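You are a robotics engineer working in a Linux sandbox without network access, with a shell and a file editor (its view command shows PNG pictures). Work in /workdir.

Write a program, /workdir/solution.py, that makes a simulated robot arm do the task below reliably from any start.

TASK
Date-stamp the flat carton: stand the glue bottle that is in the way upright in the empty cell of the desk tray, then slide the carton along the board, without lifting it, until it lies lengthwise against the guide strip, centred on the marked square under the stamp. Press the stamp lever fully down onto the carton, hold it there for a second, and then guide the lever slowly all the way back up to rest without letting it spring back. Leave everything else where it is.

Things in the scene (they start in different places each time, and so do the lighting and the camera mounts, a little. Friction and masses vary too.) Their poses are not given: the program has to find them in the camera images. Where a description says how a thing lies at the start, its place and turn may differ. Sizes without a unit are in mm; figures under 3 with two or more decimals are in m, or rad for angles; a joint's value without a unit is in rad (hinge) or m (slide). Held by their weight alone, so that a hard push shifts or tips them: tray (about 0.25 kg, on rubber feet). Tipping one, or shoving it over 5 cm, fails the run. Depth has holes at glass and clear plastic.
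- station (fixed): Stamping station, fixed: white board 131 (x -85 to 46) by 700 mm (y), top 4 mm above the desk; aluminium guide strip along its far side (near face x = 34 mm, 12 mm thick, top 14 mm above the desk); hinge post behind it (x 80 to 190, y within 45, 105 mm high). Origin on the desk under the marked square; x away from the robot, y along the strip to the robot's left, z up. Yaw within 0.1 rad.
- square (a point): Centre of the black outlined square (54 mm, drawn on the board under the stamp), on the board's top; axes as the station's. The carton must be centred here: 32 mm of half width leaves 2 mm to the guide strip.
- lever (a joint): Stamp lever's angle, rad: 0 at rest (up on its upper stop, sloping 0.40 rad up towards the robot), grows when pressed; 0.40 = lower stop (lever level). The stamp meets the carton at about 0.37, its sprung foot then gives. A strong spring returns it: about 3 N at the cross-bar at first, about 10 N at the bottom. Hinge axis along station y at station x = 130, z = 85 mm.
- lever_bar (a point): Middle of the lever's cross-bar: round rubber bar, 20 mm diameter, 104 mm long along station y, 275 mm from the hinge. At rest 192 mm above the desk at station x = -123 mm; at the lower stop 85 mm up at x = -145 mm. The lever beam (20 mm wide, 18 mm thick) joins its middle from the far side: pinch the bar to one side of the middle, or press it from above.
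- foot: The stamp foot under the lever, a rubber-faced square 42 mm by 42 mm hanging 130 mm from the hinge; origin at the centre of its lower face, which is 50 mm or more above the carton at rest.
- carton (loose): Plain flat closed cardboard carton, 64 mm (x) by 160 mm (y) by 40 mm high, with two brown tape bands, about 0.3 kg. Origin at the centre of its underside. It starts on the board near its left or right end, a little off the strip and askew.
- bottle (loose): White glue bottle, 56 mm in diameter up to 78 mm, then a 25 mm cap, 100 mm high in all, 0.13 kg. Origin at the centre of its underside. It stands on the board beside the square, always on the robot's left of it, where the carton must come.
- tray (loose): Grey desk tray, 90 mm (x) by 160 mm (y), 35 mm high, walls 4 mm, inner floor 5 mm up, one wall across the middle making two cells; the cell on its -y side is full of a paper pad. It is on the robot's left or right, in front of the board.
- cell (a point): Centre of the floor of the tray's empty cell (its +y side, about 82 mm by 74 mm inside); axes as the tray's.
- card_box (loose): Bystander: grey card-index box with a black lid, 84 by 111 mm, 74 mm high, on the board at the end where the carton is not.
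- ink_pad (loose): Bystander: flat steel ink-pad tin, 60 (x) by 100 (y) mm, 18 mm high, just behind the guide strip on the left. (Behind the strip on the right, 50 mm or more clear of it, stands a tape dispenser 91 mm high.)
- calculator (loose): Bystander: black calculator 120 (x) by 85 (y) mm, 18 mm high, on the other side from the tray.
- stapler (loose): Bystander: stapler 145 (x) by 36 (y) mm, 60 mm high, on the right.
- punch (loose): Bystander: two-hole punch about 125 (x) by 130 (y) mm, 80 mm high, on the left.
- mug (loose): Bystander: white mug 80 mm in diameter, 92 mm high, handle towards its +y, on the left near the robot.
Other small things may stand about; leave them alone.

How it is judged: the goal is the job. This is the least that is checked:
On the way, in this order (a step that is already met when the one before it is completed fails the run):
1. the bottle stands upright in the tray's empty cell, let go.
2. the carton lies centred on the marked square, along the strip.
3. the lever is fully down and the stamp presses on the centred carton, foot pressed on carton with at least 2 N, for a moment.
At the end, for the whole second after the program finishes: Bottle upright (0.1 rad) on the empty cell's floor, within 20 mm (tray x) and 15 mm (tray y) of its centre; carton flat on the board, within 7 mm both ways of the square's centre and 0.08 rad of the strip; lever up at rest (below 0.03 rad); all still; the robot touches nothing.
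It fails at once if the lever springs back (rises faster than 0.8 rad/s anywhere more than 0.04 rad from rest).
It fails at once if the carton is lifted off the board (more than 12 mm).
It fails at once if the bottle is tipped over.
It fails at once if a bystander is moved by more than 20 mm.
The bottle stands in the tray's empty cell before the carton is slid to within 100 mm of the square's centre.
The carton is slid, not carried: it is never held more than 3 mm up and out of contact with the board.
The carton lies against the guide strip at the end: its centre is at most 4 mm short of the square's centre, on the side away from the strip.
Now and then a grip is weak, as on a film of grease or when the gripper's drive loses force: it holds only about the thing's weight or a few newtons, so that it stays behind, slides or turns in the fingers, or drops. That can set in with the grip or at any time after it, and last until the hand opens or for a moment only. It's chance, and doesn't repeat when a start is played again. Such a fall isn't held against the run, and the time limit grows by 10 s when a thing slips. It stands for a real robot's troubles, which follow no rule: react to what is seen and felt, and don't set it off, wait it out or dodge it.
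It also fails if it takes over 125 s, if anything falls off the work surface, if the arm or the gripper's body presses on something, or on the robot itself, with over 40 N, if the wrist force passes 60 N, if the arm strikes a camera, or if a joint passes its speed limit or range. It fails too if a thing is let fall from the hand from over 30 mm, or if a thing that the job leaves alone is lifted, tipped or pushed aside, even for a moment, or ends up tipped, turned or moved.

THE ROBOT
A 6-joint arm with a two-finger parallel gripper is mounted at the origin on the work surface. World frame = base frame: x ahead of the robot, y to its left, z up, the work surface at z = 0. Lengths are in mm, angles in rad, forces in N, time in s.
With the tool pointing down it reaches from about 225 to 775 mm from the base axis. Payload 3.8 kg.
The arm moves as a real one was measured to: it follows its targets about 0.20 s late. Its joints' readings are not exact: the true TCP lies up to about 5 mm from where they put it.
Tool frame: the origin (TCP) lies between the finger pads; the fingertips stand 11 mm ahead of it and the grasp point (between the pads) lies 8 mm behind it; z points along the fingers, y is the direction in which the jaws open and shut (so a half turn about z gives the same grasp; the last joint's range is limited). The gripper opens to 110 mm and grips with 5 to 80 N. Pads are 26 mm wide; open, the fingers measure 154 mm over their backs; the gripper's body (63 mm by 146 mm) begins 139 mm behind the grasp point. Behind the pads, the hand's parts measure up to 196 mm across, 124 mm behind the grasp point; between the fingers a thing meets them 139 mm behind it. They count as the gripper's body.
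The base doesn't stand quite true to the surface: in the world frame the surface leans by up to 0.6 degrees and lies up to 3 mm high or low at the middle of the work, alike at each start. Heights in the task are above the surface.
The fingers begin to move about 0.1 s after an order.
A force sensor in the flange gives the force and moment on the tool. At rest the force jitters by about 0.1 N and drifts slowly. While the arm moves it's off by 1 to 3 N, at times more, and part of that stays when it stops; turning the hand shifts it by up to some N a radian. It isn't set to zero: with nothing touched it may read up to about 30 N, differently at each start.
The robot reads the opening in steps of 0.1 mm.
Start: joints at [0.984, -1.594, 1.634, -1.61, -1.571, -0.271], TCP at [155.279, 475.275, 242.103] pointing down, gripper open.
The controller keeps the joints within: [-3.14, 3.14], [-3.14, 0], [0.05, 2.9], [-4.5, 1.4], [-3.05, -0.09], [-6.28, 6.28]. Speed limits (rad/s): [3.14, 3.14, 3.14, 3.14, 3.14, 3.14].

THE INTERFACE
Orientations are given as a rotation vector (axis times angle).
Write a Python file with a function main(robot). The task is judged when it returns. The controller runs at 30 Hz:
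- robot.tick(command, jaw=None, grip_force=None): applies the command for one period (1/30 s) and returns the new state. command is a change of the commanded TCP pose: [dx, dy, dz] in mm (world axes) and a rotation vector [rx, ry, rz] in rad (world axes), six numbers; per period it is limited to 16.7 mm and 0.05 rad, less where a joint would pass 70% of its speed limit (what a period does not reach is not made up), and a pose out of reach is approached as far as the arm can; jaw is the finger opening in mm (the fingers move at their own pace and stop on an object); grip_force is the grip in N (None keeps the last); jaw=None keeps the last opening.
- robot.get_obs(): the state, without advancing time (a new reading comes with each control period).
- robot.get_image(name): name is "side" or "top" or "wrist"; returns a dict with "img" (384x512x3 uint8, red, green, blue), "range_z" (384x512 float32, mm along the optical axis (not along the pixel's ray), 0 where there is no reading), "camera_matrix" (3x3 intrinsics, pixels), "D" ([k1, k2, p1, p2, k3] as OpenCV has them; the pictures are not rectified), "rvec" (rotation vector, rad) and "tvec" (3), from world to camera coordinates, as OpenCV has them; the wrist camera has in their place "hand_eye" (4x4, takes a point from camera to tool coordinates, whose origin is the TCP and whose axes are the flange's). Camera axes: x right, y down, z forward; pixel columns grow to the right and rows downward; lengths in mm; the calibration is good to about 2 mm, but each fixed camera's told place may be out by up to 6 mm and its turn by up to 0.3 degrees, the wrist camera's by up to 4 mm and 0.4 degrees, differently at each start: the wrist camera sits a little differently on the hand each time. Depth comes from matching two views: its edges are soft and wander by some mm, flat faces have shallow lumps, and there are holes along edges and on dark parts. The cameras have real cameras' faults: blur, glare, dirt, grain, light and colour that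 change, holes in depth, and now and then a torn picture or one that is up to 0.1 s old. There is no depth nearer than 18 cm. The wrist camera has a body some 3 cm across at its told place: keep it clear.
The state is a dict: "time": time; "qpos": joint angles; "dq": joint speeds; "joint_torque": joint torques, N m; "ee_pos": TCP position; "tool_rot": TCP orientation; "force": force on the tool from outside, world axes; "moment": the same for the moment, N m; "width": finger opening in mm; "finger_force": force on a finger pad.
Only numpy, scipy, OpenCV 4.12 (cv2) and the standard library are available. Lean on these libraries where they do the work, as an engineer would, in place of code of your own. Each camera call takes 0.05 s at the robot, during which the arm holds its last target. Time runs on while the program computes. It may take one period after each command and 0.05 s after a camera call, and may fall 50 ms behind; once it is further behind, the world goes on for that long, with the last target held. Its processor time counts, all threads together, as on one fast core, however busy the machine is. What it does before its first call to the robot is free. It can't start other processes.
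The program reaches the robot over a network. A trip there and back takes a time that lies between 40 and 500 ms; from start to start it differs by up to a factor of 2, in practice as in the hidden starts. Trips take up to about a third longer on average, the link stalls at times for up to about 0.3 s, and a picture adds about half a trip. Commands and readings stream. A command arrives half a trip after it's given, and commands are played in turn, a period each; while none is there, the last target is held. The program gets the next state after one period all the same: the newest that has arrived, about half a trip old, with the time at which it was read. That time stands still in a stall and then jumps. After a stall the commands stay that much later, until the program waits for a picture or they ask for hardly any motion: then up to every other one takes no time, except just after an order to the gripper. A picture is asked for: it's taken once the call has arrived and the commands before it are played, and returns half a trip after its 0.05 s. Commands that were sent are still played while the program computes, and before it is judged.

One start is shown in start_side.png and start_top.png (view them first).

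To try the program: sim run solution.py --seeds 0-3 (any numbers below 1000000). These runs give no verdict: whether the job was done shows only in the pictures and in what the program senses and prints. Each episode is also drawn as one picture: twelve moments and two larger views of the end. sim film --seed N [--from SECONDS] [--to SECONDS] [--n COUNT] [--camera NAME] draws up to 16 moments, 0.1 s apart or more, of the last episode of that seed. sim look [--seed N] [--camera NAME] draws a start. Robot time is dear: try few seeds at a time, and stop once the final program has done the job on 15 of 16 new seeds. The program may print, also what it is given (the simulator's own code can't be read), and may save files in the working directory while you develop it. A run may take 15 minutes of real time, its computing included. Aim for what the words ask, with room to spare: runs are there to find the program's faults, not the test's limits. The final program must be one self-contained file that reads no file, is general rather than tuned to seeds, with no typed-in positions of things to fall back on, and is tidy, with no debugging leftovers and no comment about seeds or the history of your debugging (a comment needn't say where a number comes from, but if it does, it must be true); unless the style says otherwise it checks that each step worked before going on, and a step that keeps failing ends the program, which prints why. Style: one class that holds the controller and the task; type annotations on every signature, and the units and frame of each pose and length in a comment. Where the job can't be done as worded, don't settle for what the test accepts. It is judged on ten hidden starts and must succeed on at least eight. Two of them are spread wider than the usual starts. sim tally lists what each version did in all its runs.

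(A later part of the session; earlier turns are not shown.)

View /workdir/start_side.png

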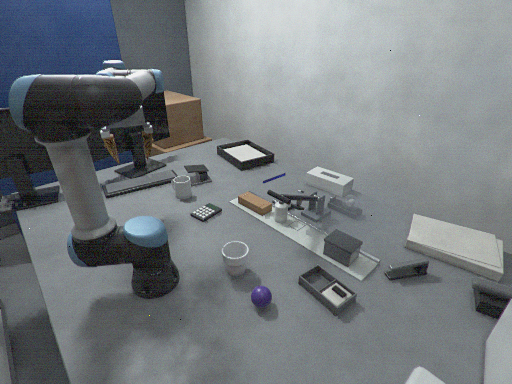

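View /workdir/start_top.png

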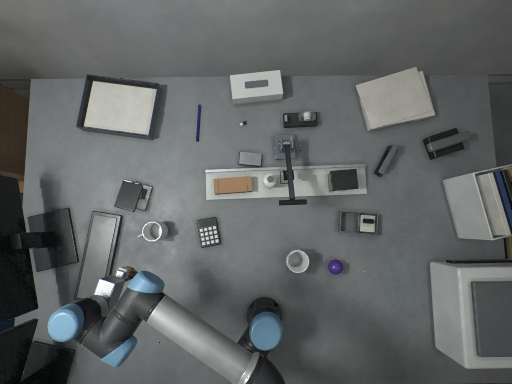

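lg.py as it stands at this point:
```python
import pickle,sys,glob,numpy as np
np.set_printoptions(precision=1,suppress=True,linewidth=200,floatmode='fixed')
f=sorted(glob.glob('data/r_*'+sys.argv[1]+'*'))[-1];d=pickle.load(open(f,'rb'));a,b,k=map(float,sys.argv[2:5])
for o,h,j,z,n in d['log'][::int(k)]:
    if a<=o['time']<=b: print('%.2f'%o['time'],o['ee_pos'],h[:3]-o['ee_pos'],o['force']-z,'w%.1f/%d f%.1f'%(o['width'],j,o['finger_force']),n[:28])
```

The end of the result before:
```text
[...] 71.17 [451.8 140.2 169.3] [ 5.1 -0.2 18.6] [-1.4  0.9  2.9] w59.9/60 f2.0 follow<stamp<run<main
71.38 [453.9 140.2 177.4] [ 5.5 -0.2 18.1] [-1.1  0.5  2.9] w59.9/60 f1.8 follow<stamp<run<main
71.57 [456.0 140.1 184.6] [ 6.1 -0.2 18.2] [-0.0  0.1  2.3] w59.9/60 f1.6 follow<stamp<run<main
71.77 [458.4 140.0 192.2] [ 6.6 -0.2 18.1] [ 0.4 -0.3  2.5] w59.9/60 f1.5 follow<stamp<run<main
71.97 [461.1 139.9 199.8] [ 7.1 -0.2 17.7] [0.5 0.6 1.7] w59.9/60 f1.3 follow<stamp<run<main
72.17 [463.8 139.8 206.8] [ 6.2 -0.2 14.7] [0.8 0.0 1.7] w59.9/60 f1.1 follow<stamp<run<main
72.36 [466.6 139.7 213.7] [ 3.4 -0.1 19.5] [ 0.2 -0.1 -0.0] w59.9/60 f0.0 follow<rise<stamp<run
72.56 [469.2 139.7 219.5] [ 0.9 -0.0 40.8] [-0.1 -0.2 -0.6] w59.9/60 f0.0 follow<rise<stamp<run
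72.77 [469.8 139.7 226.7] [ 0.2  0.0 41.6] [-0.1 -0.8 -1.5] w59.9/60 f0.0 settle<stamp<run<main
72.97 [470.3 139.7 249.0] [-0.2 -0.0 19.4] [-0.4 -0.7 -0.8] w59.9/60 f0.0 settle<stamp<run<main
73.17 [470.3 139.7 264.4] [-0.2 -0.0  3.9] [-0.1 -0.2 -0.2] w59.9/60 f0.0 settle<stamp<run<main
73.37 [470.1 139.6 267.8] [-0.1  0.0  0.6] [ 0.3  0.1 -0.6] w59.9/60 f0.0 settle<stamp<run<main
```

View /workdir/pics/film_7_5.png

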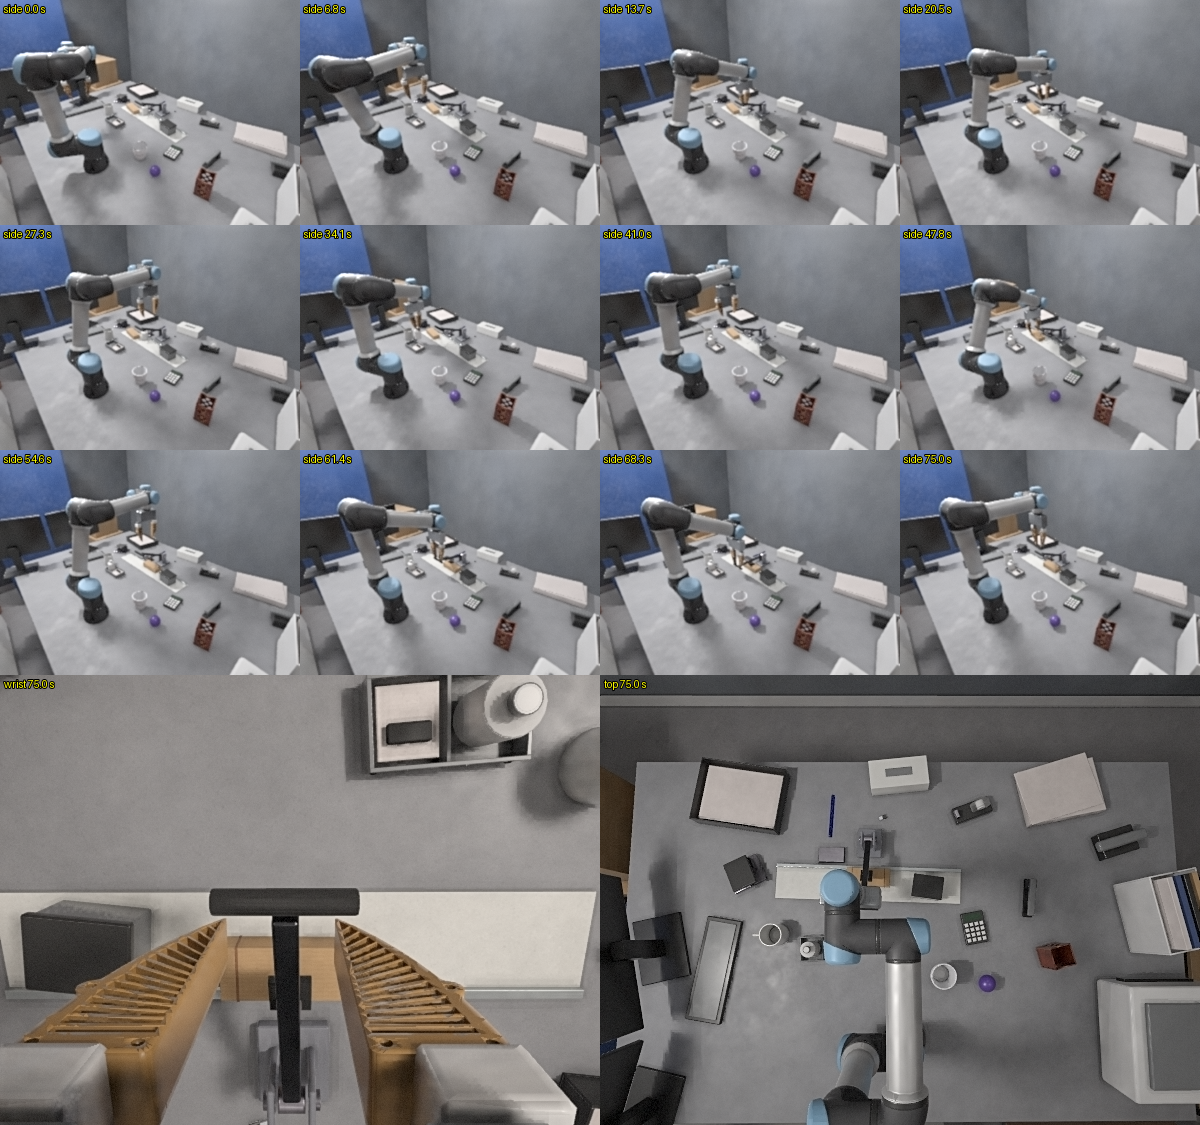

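```bash
cd /workdir; cat > exp.txt <<'E'

def _run(self):
    self.locate_fixtures();u=self.locate_bottle();yaw=self.side_yaw()
    top=self.bottle[3]+u+100+TIP
    h=lambda d:np.array([*self.bottle[:2],top-d,yaw])
    self.descend_to(h(-6),4.);self.follow([h(5)],2.,lambda:self.force()[2]>2.5);print('touch',self.state['time'],top-self.state['ee_pos'][2],self.force());self.move(h(-8),50)
    self.jaw=50.;self.hold(.8)
    for d,f in ((13,5),(13,15),(13,40),(16,5),(16,15),(19,15),(10,15),(10,5),(52,5),(52,15),(13,5)):
        self.jaw=76. if d>25 else max(50.,self.jaw);self.hold(.6);self.move(h(d),60);self.tare();self.grasp(25,f);F=self.hold(.2);w=self.state['width'];ff=self.state['finger_force']
        self.follow([h(d-15)],60);self.settle();F1=self.hold(.7);w1=self.state['width']
        print(self.state['time'],d,f,'closed',round(w,1),round(ff,1),F.round(1),'lifted',round(w1,1),round(self.state['finger_force'],1),F1.round(1))
        if w1>w-4: self.follow([h(d)],40);self.settle()
        self.jaw=76. if d>25 else 50.;self.hold(.7)
    self.rise()
CartonStamper.run=_run
E
cat solution.py exp.txt wrap.txt > probe2.py; sim run probe2.py --seeds 4; python3 lg.py 588 60.1 60.5 1
```

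```text
seed 4: ran (85.8 s, 0.78 s of it while the program computed)
  peaks (forces smoothed over 0.04 s; joint_speed as a share of its limit): {'wrist_N': 25.32, 'joint_speed': 0.28}
  printed:
    touch 15.6083 -3.886567983878251 [-0.5792337  -0.15004753  2.6859552 ]
    21.6083 13 5 closed 26.6 2.3 [-0.1  0.4  4. ] lifted 0.4 3.3 [-0.3  0.1  6. ]
    26.5417 13 15 closed 18.5 18.4 [-1.4  0.   5.7] lifted 18.5 17.8 [ 0.6  0.4 -1.7]
    31.8083 13 40 closed 15.2 44.3 [-2.   0.1  6.1] lifted 15.2 43.7 [-0.3  0.1 -2.2]
    41.175 16 5 closed 29.5 11.6 [ 3.  -0.2 -3.6] lifted 20.4 5.8 [ -0.6   0.3 -26.3]
    48.1417 16 15 closed 29.3 10.4 [-1.9  0.1  5.5] lifted 18.5 18.9 [ 0.6 -0.5 -3.5]
    53.075 19 15 closed 34.9 11.9 [-3.2  0.3  4.7] lifted 16.6 18.8 [ 0.1 -0.4 -8. ]
    57.9083 10 15 closed 0.4 0.1 [0.  0.1 0.3] lifted 0.4 0.0 [ 0.1 -0.2 -0.3]
    63.275 10 5 closed 0.4 0.1 [-0.1 -0.   0.2] lifted 0.4 0.0 [-0.3 -0.7 -1.1]
    69.65 52 5 closed 48.1 4.6 [ 0.1  0.  -0.1] lifted 48.1 4.6 [-0.3  0.3 -2. ]
    74.8 52 15 closed 46.3 13.7 [-0.1 -0.3  0. ] lifted 46.3 13.7 [-0.1  0.4 -1.9]
    81.575 13 5 closed 0.4 1.3 [0.5 1.  2.5] lifted 0.4 0.0 [-0.2  0.3  0. ]
    data/r_14693_564_-27.pkl station [ 5.641e+02 -2.766e+01 -5.000e-02 -4.870e+00] tray [ 3.3515e+02 -3.4802e+02  1.0000e-02 -7.6200e+00] mount [1.1 0.7 2.2]
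seed 4 drawn, picture: /workdir/pics/film_8_4.png
1 run
60.10 [468.7 139.7 218.3] [ -8.7   0.3 -21.3] [ 0.4  0.1 -0.1] w59.9/60 f0.0 follow<stamp<run<main
60.14 [468.0 139.7 216.9] [ -8.7   0.3 -21.5] [ 0.6 -0.2 -0.0] w59.9/60 f0.0 follow<stamp<run<main
60.17 [467.5 139.8 215.7] [ -8.6   0.2 -21.8] [ 0.6  0.1 -0.2] w59.9/60 f0.0 follow<stamp<run<main
60.20 [467.1 139.8 214.8] [ -8.8   0.2 -22.4] [0.4 0.1 0.2] w59.9/60 f0.0 follow<stamp<run<main
60.24 [466.3 139.8 213.1] [ -8.5   0.2 -22.3] [ 0.3 -0.3  0.8] w59.9/60 f0.1 follow<stamp<run<main
60.25 [466.2 139.8 212.7] [ -8.9   0.2 -23.5] [ 0.2 -0.6  1.4] w59.9/60 f0.3 follow<stamp<run<main
60.28 [465.7 139.8 211.3] [ -8.9   0.3 -23.7] [ 0.8 -0.1  3.3] w59.9/60 f1.2 follow<stamp<run<main
60.34 [464.8 139.8 209.0] [ -8.5   0.3 -22.9] [ 0.5 -0.3  2.4] w59.9/60 f1.1 follow<stamp<run<main
60.37 [464.3 139.8 207.8] [ -8.5   0.3 -23.3] [ 0.3 -0.2  2.6] w59.9/60 f1.2 follow<stamp<run<main
60.41 [463.6 139.9 206.0] [ -8.2   0.2 -23.1] [ 0.7 -0.1  1.9] w59.9/60 f1.2 follow<stamp<run<main
60.44 [463.0 139.8 204.5] [ -8.1   0.3 -23.1] [ 0.6 -0.3  1.9] w59.9/60 f1.2 follow<stamp<run<main
60.48 [462.4 139.9 202.9] [ -8.0   0.2 -23.2] [0.7 0.1 2.6] w59.9/60 f1.3 follow<stamp<run<main
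60.50 [462.0 139.9 201.8] [ -8.0   0.2 -23.6] [0.1 0.5 2.7] w59.9/60 f1.3 follow<stamp<run<main
```

```bash
cd /workdir; sim film --seed 4 --from 14 --to 74 --n 16 --camera wrist; python3 lg.py 564 14 21.6 4;  python3 lg.py 564 31 41.2 5
```

View /workdir/pics/part_0_4.png

```text
picture: /workdir/pics/part_1_4.png
14.07 [542.7  61.4 116.8] [-0.0 -0.0 -0.1] [0.2 0.0 0.0] w4.0/4 f0.0 follow<_run<main<main
14.20 [542.6  61.4 116.7] [-0.0 -0.0 -0.3] [-0.2 -0.3  0.3] w4.0/4 f0.0 follow<_run<main<main
14.34 [542.6  61.4 116.7] [-0.0 -0.0 -0.6] [0.1 0.0 0.0] w4.0/4 f0.0 follow<_run<main<main
14.46 [542.6  61.4 116.6] [-0.0 -0.0 -0.8] [ 0.0 -0.1  0.2] w4.0/4 f0.0 follow<_run<main<main
14.61 [542.6  61.4 116.4] [-0.0 -0.0 -0.8] [0.2 0.0 0.4] w4.0/4 f0.0 follow<_run<main<main
14.74 [542.6  61.4 116.1] [-0.0  0.0 -0.8] [-0.2 -0.0  0.1] w4.0/4 f0.0 follow<_run<main<main
14.87 [542.7  61.4 115.9] [-0.0 -0.0 -0.8] [ 0.1 -0.0  0.4] w4.0/4 f0.0 follow<_run<main<main
15.00 [542.7  61.4 115.6] [-0.0  0.0 -0.9] [ 0.0 -0.2  0.1] w4.0/4 f0.0 follow<_run<main<main
15.14 [542.6  61.4 115.3] [-0.0  0.0 -0.8] [ 0.2 -0.2 -0.0] w4.0/4 f0.0 follow<_run<main<main
15.28 [542.6  61.4 115.1] [-0.0 -0.0 -0.8] [ 0.1 -0.6  0.4] w4.0/4 f0.0 follow<_run<main<main
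15.41 [542.7  61.4 114.8] [-0.0 -0.0 -0.9] [-0.1 -0.3  0.8] w4.0/4 f0.2 follow<_run<main<main
15.54 [542.7  61.4 114.7] [-0.1 -0.0 -0.9] [-0.4 -0.4  2.0] w4.0/4 f0.9 follow<_run<main<main
15.67 [542.8  61.4 114.5] [-0.1  0.0 -0.4] [-0.5 -0.1  3.3] w4.0/4 f1.6 follow<move<_run<main
15.82 [542.8  61.4 114.3] [-0.2  0.0  3.2] [-1.3 -0.1  5.2] w4.0/4 f2.5 follow<move<_run<main
15.93 [542.8  61.4 114.2] [-0.2 -0.0  4.5] [-1.5 -0.1  6.4] w4.0/4 f3.0 settle<move<_run<main
16.07 [542.7  61.4 115.0] [-0.0  0.0  3.7] [-0.4 -0.5 -0.1] w4.0/4 f0.0 settle<move<_run<main
16.21 [542.7  61.4 117.2] [-0.1  0.0  1.5] [-1.2 -0.1 -0.3] w4.0/4 f0.0 settle<move<_run<main
16.34 [542.7  61.4 118.3] [-0.1  0.0  0.4] [-0.8 -0.6 -0.7] w4.0/4 f0.0 settle<move<_run<main
16.48 [542.7  61.4 118.6] [-0.0 -0.0  0.1] [-0.9 -0.6 -0.3] w4.0/50 f0.0 hold<_run<main<main
16.60 [542.6  61.4 118.7] [-0.0 -0.0  0.0] [-0.6 -0.4 -0.4] w4.0/50 f0.0 hold<_run<main<main
16.73 [542.6  61.4 118.7] [-0.0 -0.0 -0.0] [-0.7 -0.3 -0.4] w21.0/50 f0.0 hold<_run<main<main
16.88 [542.7  61.4 118.7] [-0.0 -0.0 -0.0] [-0.5 -0.5 -0.5] w48.2/50 f0.0 hold<_run<main<main
17.02 [542.7  61.4 118.7] [-0.0 -0.0 -0.0] [-0.6 -0.4 -0.6] w49.9/50 f0.0 hold<_run<main<main
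17.14 [542.6  61.4 118.7] [-0.0 -0.0 -0.0] [-0.6 -0.3 -0.4] w50.0/50 f0.0 hold<_run<main<main
17.28 [542.7  61.4 118.7] [-0.0 -0.0 -0.0] [-0.5 -0.2 -0.2] w50.0/50 f0.0 hold<_run<main<main
17.41 [542.7  61.4 118.7] [-0.0 -0.0 -0.0] [-0.8 -0.3 -0.5] w50.0/50 f0.0 hold<_run<main<main
17.54 [542.6  61.4 118.7] [ 0.0 -0.0  0.0] [-0.7 -0.5 -0.4] w50.0/50 f0.0 hold<_run<main<main
17.68 [542.6  61.4 118.7] [-0.0  0.0  0.0] [-0.6 -0.6 -0.3] w50.0/50 f0.0 hold<_run<main<main
17.81 [542.7  61.4 118.7] [-0.0 -0.0 -0.7] [-0.4 -0.3 -0.3] w50.0/50 f0.0 follow<move<_run<main
17.94 [542.7  61.4 118.7] [-0.0 -0.0 -5.8] [-0.7 -0.3 -0.6] w50.0/50 f0.0 follow<move<_run<main
18.07 [542.7  61.4 118.6] [ -0.0  -0.0 -13.3] [-0.6 -0.3 -0.2] w50.0/50 f0.0 follow<move<_run<main
18.21 [542.7  61.4 117.1] [ -0.1   0.0 -18.0] [-0.6 -0.8  0.1] w50.0/50 f0.0 follow<move<_run<main
18.33 [542.7  61.4 112.7] [ -0.1  -0.0 -15.0] [ 0.3 -0.6 -0.7] w50.0/50 f0.0 settle<move<_run<main
18.48 [542.7  61.4 105.7] [-0.1  0.0 -8.1] [-0.6  0.5  0.2] w50.0/50 f0.0 settle<move<_run<main
18.61 [542.6  61.4 100.6] [ 0.0 -0.0 -2.9] [-0.5 -0.4 -0.2] w50.0/50 f0.0 settle<move<_run<main
18.74 [542.6  61.4  98.5] [ 0.0 -0.0 -0.8] [-0.4 -0.1 -0.2] w50.0/50 f0.0 settle<move<_run<main
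18.88 [542.6  61.4  97.9] [-0.0  0.0 -0.2] [-0.6 -0.2  0.4] w50.0/50 f0.0 hold<tare<_run<main
19.01 [542.7  61.4  97.8] [-0.0 -0.0 -0.1] [ 0.1  0.0 -0.2] w50.0/0 f0.0 grasp<_run<main<main
19.13 [542.6  61.4  97.7] [ 0.0  0.0 -0.0] [-0.1  0.2 -0.4] w50.0/0 f0.0 grasp<_run<main<main
19.27 [542.7  61.4  97.7] [-0.0  0.0 -0.0] [ 0.1  0.1 -0.1] w48.4/0 f0.0 grasp<_run<main<main
19.41 [542.9  61.4  98.0] [-0.3  0.0 -0.3] [-1.0  0.0  5.3] w27.5/0 f4.6 grasp<_run<main<main
19.53 [542.9  61.4  98.1] [-0.3  0.0 -0.4] [-0.7 -0.0  6.5] w25.2/0 f4.2 grasp<_run<main<main
19.67 [542.9  61.4  98.1] [-0.3  0.0 -0.4] [0.0 0.1 4.4] w26.0/0 f2.4 grasp<_run<main<main
19.80 [542.9  61.4  98.1] [-0.3  0.0 -0.4] [-0.1  0.4  4.1] w26.6/0 f2.3 hold<_run<main<main
19.94 [542.9  61.4  98.0] [-0.3  0.0 -0.4] [-0.0  0.3  4.1] w26.6/0 f2.3 hold<_run<main<main
20.06 [542.9  61.4  98.0] [-0.3  0.0  2.2] [-0.2  0.1  3.9] w26.6/0 f2.3 follow<_run<main<main
20.21 [542.9  61.4  98.1] [-0.3  0.0  9.0] [-0.2  0.4  4.0] w26.6/0 f2.3 follow<_run<main<main
20.34 [542.8  61.4  98.5] [-0.2  0.0 13.6] [-0.2  0.1  3.5] w25.2/0 f2.3 follow<_run<main<main
20.48 [542.7  61.4 101.4] [-0.1  0.0 11.3] [ 0.5  0.6 -0.8] w21.0/0 f1.8 settle<_run<main<main
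20.61 [542.7  61.4 106.8] [-0.1 -0.0  5.9] [ 0.4 -0.1 -0.5] w19.8/0 f2.3 settle<_run<main<main
20.74 [542.8  61.4 110.7] [-0.1  0.0  1.9] [-0.0 -0.1 -0.6] w18.6/0 f2.3 settle<_run<main<main
20.88 [542.7  61.4 112.2] [-0.1 -0.0  0.5] [ 0.4 -0.1 -0.6] w17.8/0 f2.3 settle<_run<main<main
21.01 [542.7  61.4 112.6] [-0.1 -0.0  0.1] [ 0.2  0.1 -0.4] w17.2/0 f2.3 hold<_run<main<main
21.14 [543.1  61.3 113.3] [-0.5  0.1 -0.6] [-0.4  0.1  6.3] w1.5/0 f3.3 hold<_run<main<main
21.27 [543.1  61.3 113.3] [-0.5  0.1 -0.6] [-0.6  0.3  6.2] w0.4/0 f3.3 hold<_run<main<main
21.41 [543.1  61.3 113.3] [-0.5  0.1 -0.6] [-0.5  0.2  6.1] w0.4/0 f3.3 hold<_run<main<main
21.54 [543.1  61.3 113.3] [-0.5  0.1 -0.6] [-0.3  0.0  5.9] w0.4/0 f3.3 hold<_run<main<main
31.14 [542.6  61.4 112.3] [0.0 0.0 0.4] [-0.3  0.2 -2.0] w15.2/0 f43.7 hold<_run<main<main
31.31 [542.6  61.4 112.6] [ 0.0 -0.0  0.1] [-0.3 -0.0 -2.2] w15.2/0 f43.7 hold<_run<main<main
31.48 [542.6  61.4 112.6] [ 0.0 -0.0  0.1] [-0.1  0.1 -2.1] w15.2/0 f43.7 hold<_run<main<main
31.64 [542.6  61.4 112.6] [0.1 0.0 0.1] [-0.3  0.1 -2.3] w15.2/0 f43.7 hold<_run<main<main
31.81 [542.6  61.4 112.6] [ 0.0 -0.0  0.1] [-0.3  0.2 -2.1] w15.2/0 f43.7 hold<_run<main<main
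31.98 [542.6  61.4 112.6] [ 0.1  0.0 -2.9] [-0.3  0.2 -2.3] w15.2/0 f43.7 follow<_run<main<main
32.14 [542.6  61.4 112.6] [ 0.0 -0.0 -9.3] [-0.2  0.2 -2.4] w15.2/0 f43.7 follow<_run<main<main
32.31 [542.7  61.4 110.8] [ -0.0  -0.0 -12.7] [-0.1  0.4 -2.0] w15.2/0 f43.7 follow<_run<main<main
32.48 [542.6  61.4 105.8] [ 0.0 -0.0 -8.1] [-0.0  0.5 -1.7] w15.2/0 f43.7 settle<_run<main<main
32.64 [542.6  61.4 100.4] [ 0.1 -0.0 -2.7] [-0.4  0.4 -1.2] w15.2/0 f43.7 settle<_run<main<main
32.81 [542.6  61.3  98.3] [ 0.0  0.1 -0.6] [-1.6 -0.1  3.8] w15.2/0 f44.1 settle<_run<main<main
32.98 [542.8  61.3  98.2] [-0.2  0.1 -0.6] [-2.4  0.1  6.7] w15.2/50 f44.3 hold<_run<main<main
33.14 [542.9  61.3  98.2] [-0.2  0.1 -0.5] [-2.5 -0.2  7.4] w15.2/50 f44.4 hold<_run<main<main
33.31 [543.1  61.3  98.2] [-0.5  0.1 -0.6] [0.1 0.2 6.2] w46.3/50 f2.5 hold<_run<main<main
33.47 [543.1  61.4  98.3] [-0.4  0.0 -0.6] [-0.1  0.2  6.4] w49.9/50 f2.6 hold<_run<main<main
33.64 [543.1  61.3  98.2] [-0.4  0.1 -0.6] [0.3 0.1 6.3] w50.0/50 f2.6 hold<_run<main<main
33.80 [543.1  61.4  98.3] [-0.4  0.0 -0.6] [-0.1  0.3  6.4] w50.0/50 f2.6 hold<_run<main<main
33.98 [543.1  61.3  98.2] [-0.4  0.0 -0.6] [-0.1  0.3  6.5] w50.0/50 f2.6 hold<_run<main<main
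34.14 [543.1  61.3  98.3] [-0.5  0.1 -0.6] [0.1 0.1 6.3] w50.0/50 f2.6 hold<_run<main<main
34.31 [543.1  61.3  98.3] [-0.5  0.1 -2.8] [0.2 0.3 6.3] w50.0/50 f2.6 follow<move<_run<main
34.47 [543.1  61.4  98.2] [-0.4  0.0 -3.5] [-0.0  0.3  6.1] w50.0/50 f2.6 settle<move<_run<main
34.64 [543.3  61.3  97.4] [-0.7  0.1 -2.7] [ 0.0  0.2 11.1] w50.0/50 f4.4 settle<move<_run<main
34.80 [543.6  61.2  96.5] [-1.0  0.2 -1.8] [ 0.1  0.4 16.1] w50.0/50 f6.5 settle<move<_run<main
34.98 [543.7  61.2  96.2] [-1.1  0.2 -1.6] [ 0.3 -0.0 17.2] w50.0/50 f7.0 settle<move<_run<main
35.14 [543.8  61.2  96.3] [-1.2  0.1 -1.6] [ 0.0  0.3 17.6] w50.0/50 f7.1 settle<move<_run<main
35.31 [543.8  61.2  96.2] [-1.2  0.2 -1.6] [ 0.2 -0.0 17.6] w50.0/50 f7.1 settle<move<_run<main
35.47 [543.8  61.3  96.2] [-1.2  0.1 -1.6] [ 0.1 -0.1 17.5] w50.0/50 f7.1 settle<move<_run<main
35.63 [543.8  61.2  96.3] [-1.2  0.2 -1.6] [ 0.2  0.4 17.8] w50.0/50 f7.1 settle<move<_run<main
35.81 [543.8  61.2  96.2] [-1.2  0.2 -1.5] [ 0.1  0.1 17.4] w50.0/50 f7.1 settle<move<_run<main
35.98 [543.8  61.2  96.3] [-1.2  0.2 -1.6] [ 0.1  0.1 17.5] w50.0/50 f7.1 settle<move<_run<main
36.14 [543.8  61.2  96.2] [-1.2  0.2 -1.5] [ 0.2  0.2 17.8] w50.0/50 f7.1 settle<move<_run<main
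36.31 [543.8  61.2  96.2] [-1.2  0.2 -1.5] [ 0.2  0.3 17.6] w50.0/50 f7.1 settle<move<_run<main
36.48 [543.8  61.2  96.3] [-0.2  0.0 -0.2] [ 0.1  0.3 17.7] w50.0/50 f7.1 follow<move<_run<main
36.64 [543.8  61.2  96.3] [-1.2  0.2 -1.5] [ 0.2  0.2 17.6] w50.0/50 f7.1 follow<move<_run<main
36.79 [543.8  61.3  96.2] [-1.2  0.1 -1.5] [ 0.2  0.1 18.1] w50.0/50 f7.3 settle<move<_run<main
36.96 [543.4  61.3  95.6] [-0.7  0.1 -1.0] [ 0.3  0.3 22.4] w50.0/50 f9.1 settle<move<_run<main
37.14 [543.1  61.3  95.4] [-0.5  0.1 -0.7] [ 0.5  0.2 24.5] w50.0/50 f9.9 hold<tare<_run<main
37.27 [543.1  61.4  95.4] [-0.5  0.0 -0.7] [-0.3  0.0  0.8] w50.0/0 f10.0 grasp<_run<main<main
37.48 [543.1  61.3  95.3] [-0.5  0.1 -0.6] [-0.3  0.2  0.4] w49.4/0 f10.1 grasp<_run<main<main
37.64 [543.3  61.3  95.3] [-0.7  0.1 -0.6] [ 3.2 -0.1 -3.6] w29.5/0 f11.6 grasp<_run<main<main
37.80 [543.4  61.3  95.3] [-0.7  0.1 -0.6] [ 2.9 -0.0 -3.4] w29.5/0 f11.6 grasp<_run<main<main
37.98 [543.4  61.3  95.3] [-0.8  0.1 -0.6] [ 3.0 -0.3 -3.6] w29.5/0 f11.6 hold<_run<main<main
38.14 [543.4  61.3  95.3] [-0.7  0.1  1.9] [ 3.0 -0.2 -3.4] w29.5/0 f11.6 follow<_run<main<main
38.30 [543.3  61.3  95.3] [-0.7  0.1 10.5] [ 2.9 -0.3 -3.7] w29.5/0 f11.5 follow<_run<main<main
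38.48 [542.9  61.3  96.3] [-0.3  0.1 13.3] [  2.1  -0.1 -12.1] w27.7/0 f8.0 follow<_run<main<main
38.64 [541.5  61.6 100.9] [ 1.2 -0.2  8.8] [ -0.5  -0.0 -26.2] w20.4/0 f5.8 settle<_run<main<main
38.82 [541.5  61.6 106.3] [ 1.1 -0.2  3.4] [ -1.4   0.1 -26.5] w20.4/0 f5.8 settle<_run<main<main
38.98 [541.5  61.6 107.7] [ 1.2 -0.2  2.0] [ -0.8  -0.0 -26.8] w20.4/0 f5.8 settle<_run<main<main
39.14 [541.4  61.6 108.0] [ 1.2 -0.2  1.7] [ -0.5   0.4 -26.3] w20.4/0 f5.8 settle<_run<main<main
39.31 [541.4  61.6 108.0] [ 1.2 -0.2  1.6] [ -0.5   0.3 -26.3] w20.4/0 f5.8 settle<_run<main<main
39.48 [541.4  61.6 108.0] [ 1.2 -0.2  1.7] [ -0.6   0.4 -26.3] w20.4/0 f5.8 settle<_run<main<main
39.63 [541.4  61.6 108.1] [ 1.2 -0.2  1.6] [ -0.5   0.2 -26.3] w20.4/0 f5.8 settle<_run<main<main
39.81 [541.4  61.6 108.1] [ 1.2 -0.2  1.6] [ -0.7   0.3 -26.2] w20.4/0 f5.8 settle<_run<main<main
39.98 [541.4  61.6 108.1] [ 1.2 -0.2  1.6] [ -0.6   0.5 -26.3] w20.4/0 f5.8 settle<_run<main<main
40.13 [541.4  61.5 108.0] [ 1.2 -0.1  1.7] [ -0.6   0.3 -26.4] w20.4/0 f5.8 settle<_run<main<main
40.19 [541.4  61.6 108.1] [ 1.2 -0.2  1.6] [ -0.7   0.2 -26.4] w20.4/0 f5.8 settle<_run<main<main
40.48 [541.4  61.6 108.0] [ 1.2 -0.2  1.7] [ -0.7   0.3 -26.1] w20.4/0 f5.8 settle<_run<main<main
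40.64 [541.4  61.6 108.1] [ 1.2 -0.2  1.6] [ -0.7   0.2 -26.2] w20.4/0 f5.8 hold<_run<main<main
40.82 [541.4  61.6 108.1] [ 1.2 -0.2  1.6] [ -0.5   0.3 -26.2] w20.4/0 f5.8 hold<_run<main<main
40.98 [541.4  61.6 108.1] [ 1.2 -0.2  1.6] [ -0.6   0.5 -26.4] w20.4/0 f5.8 hold<_run<main<main
41.14 [541.4  61.6 108.0] [ 1.2 -0.2  1.6] [ -0.7   0.5 -26.4] w20.4/0 f5.8 hold<_run<main<main
```

```text
The path /workdir/pics/part_0_4.png does not exist. Please provide a valid path.
```

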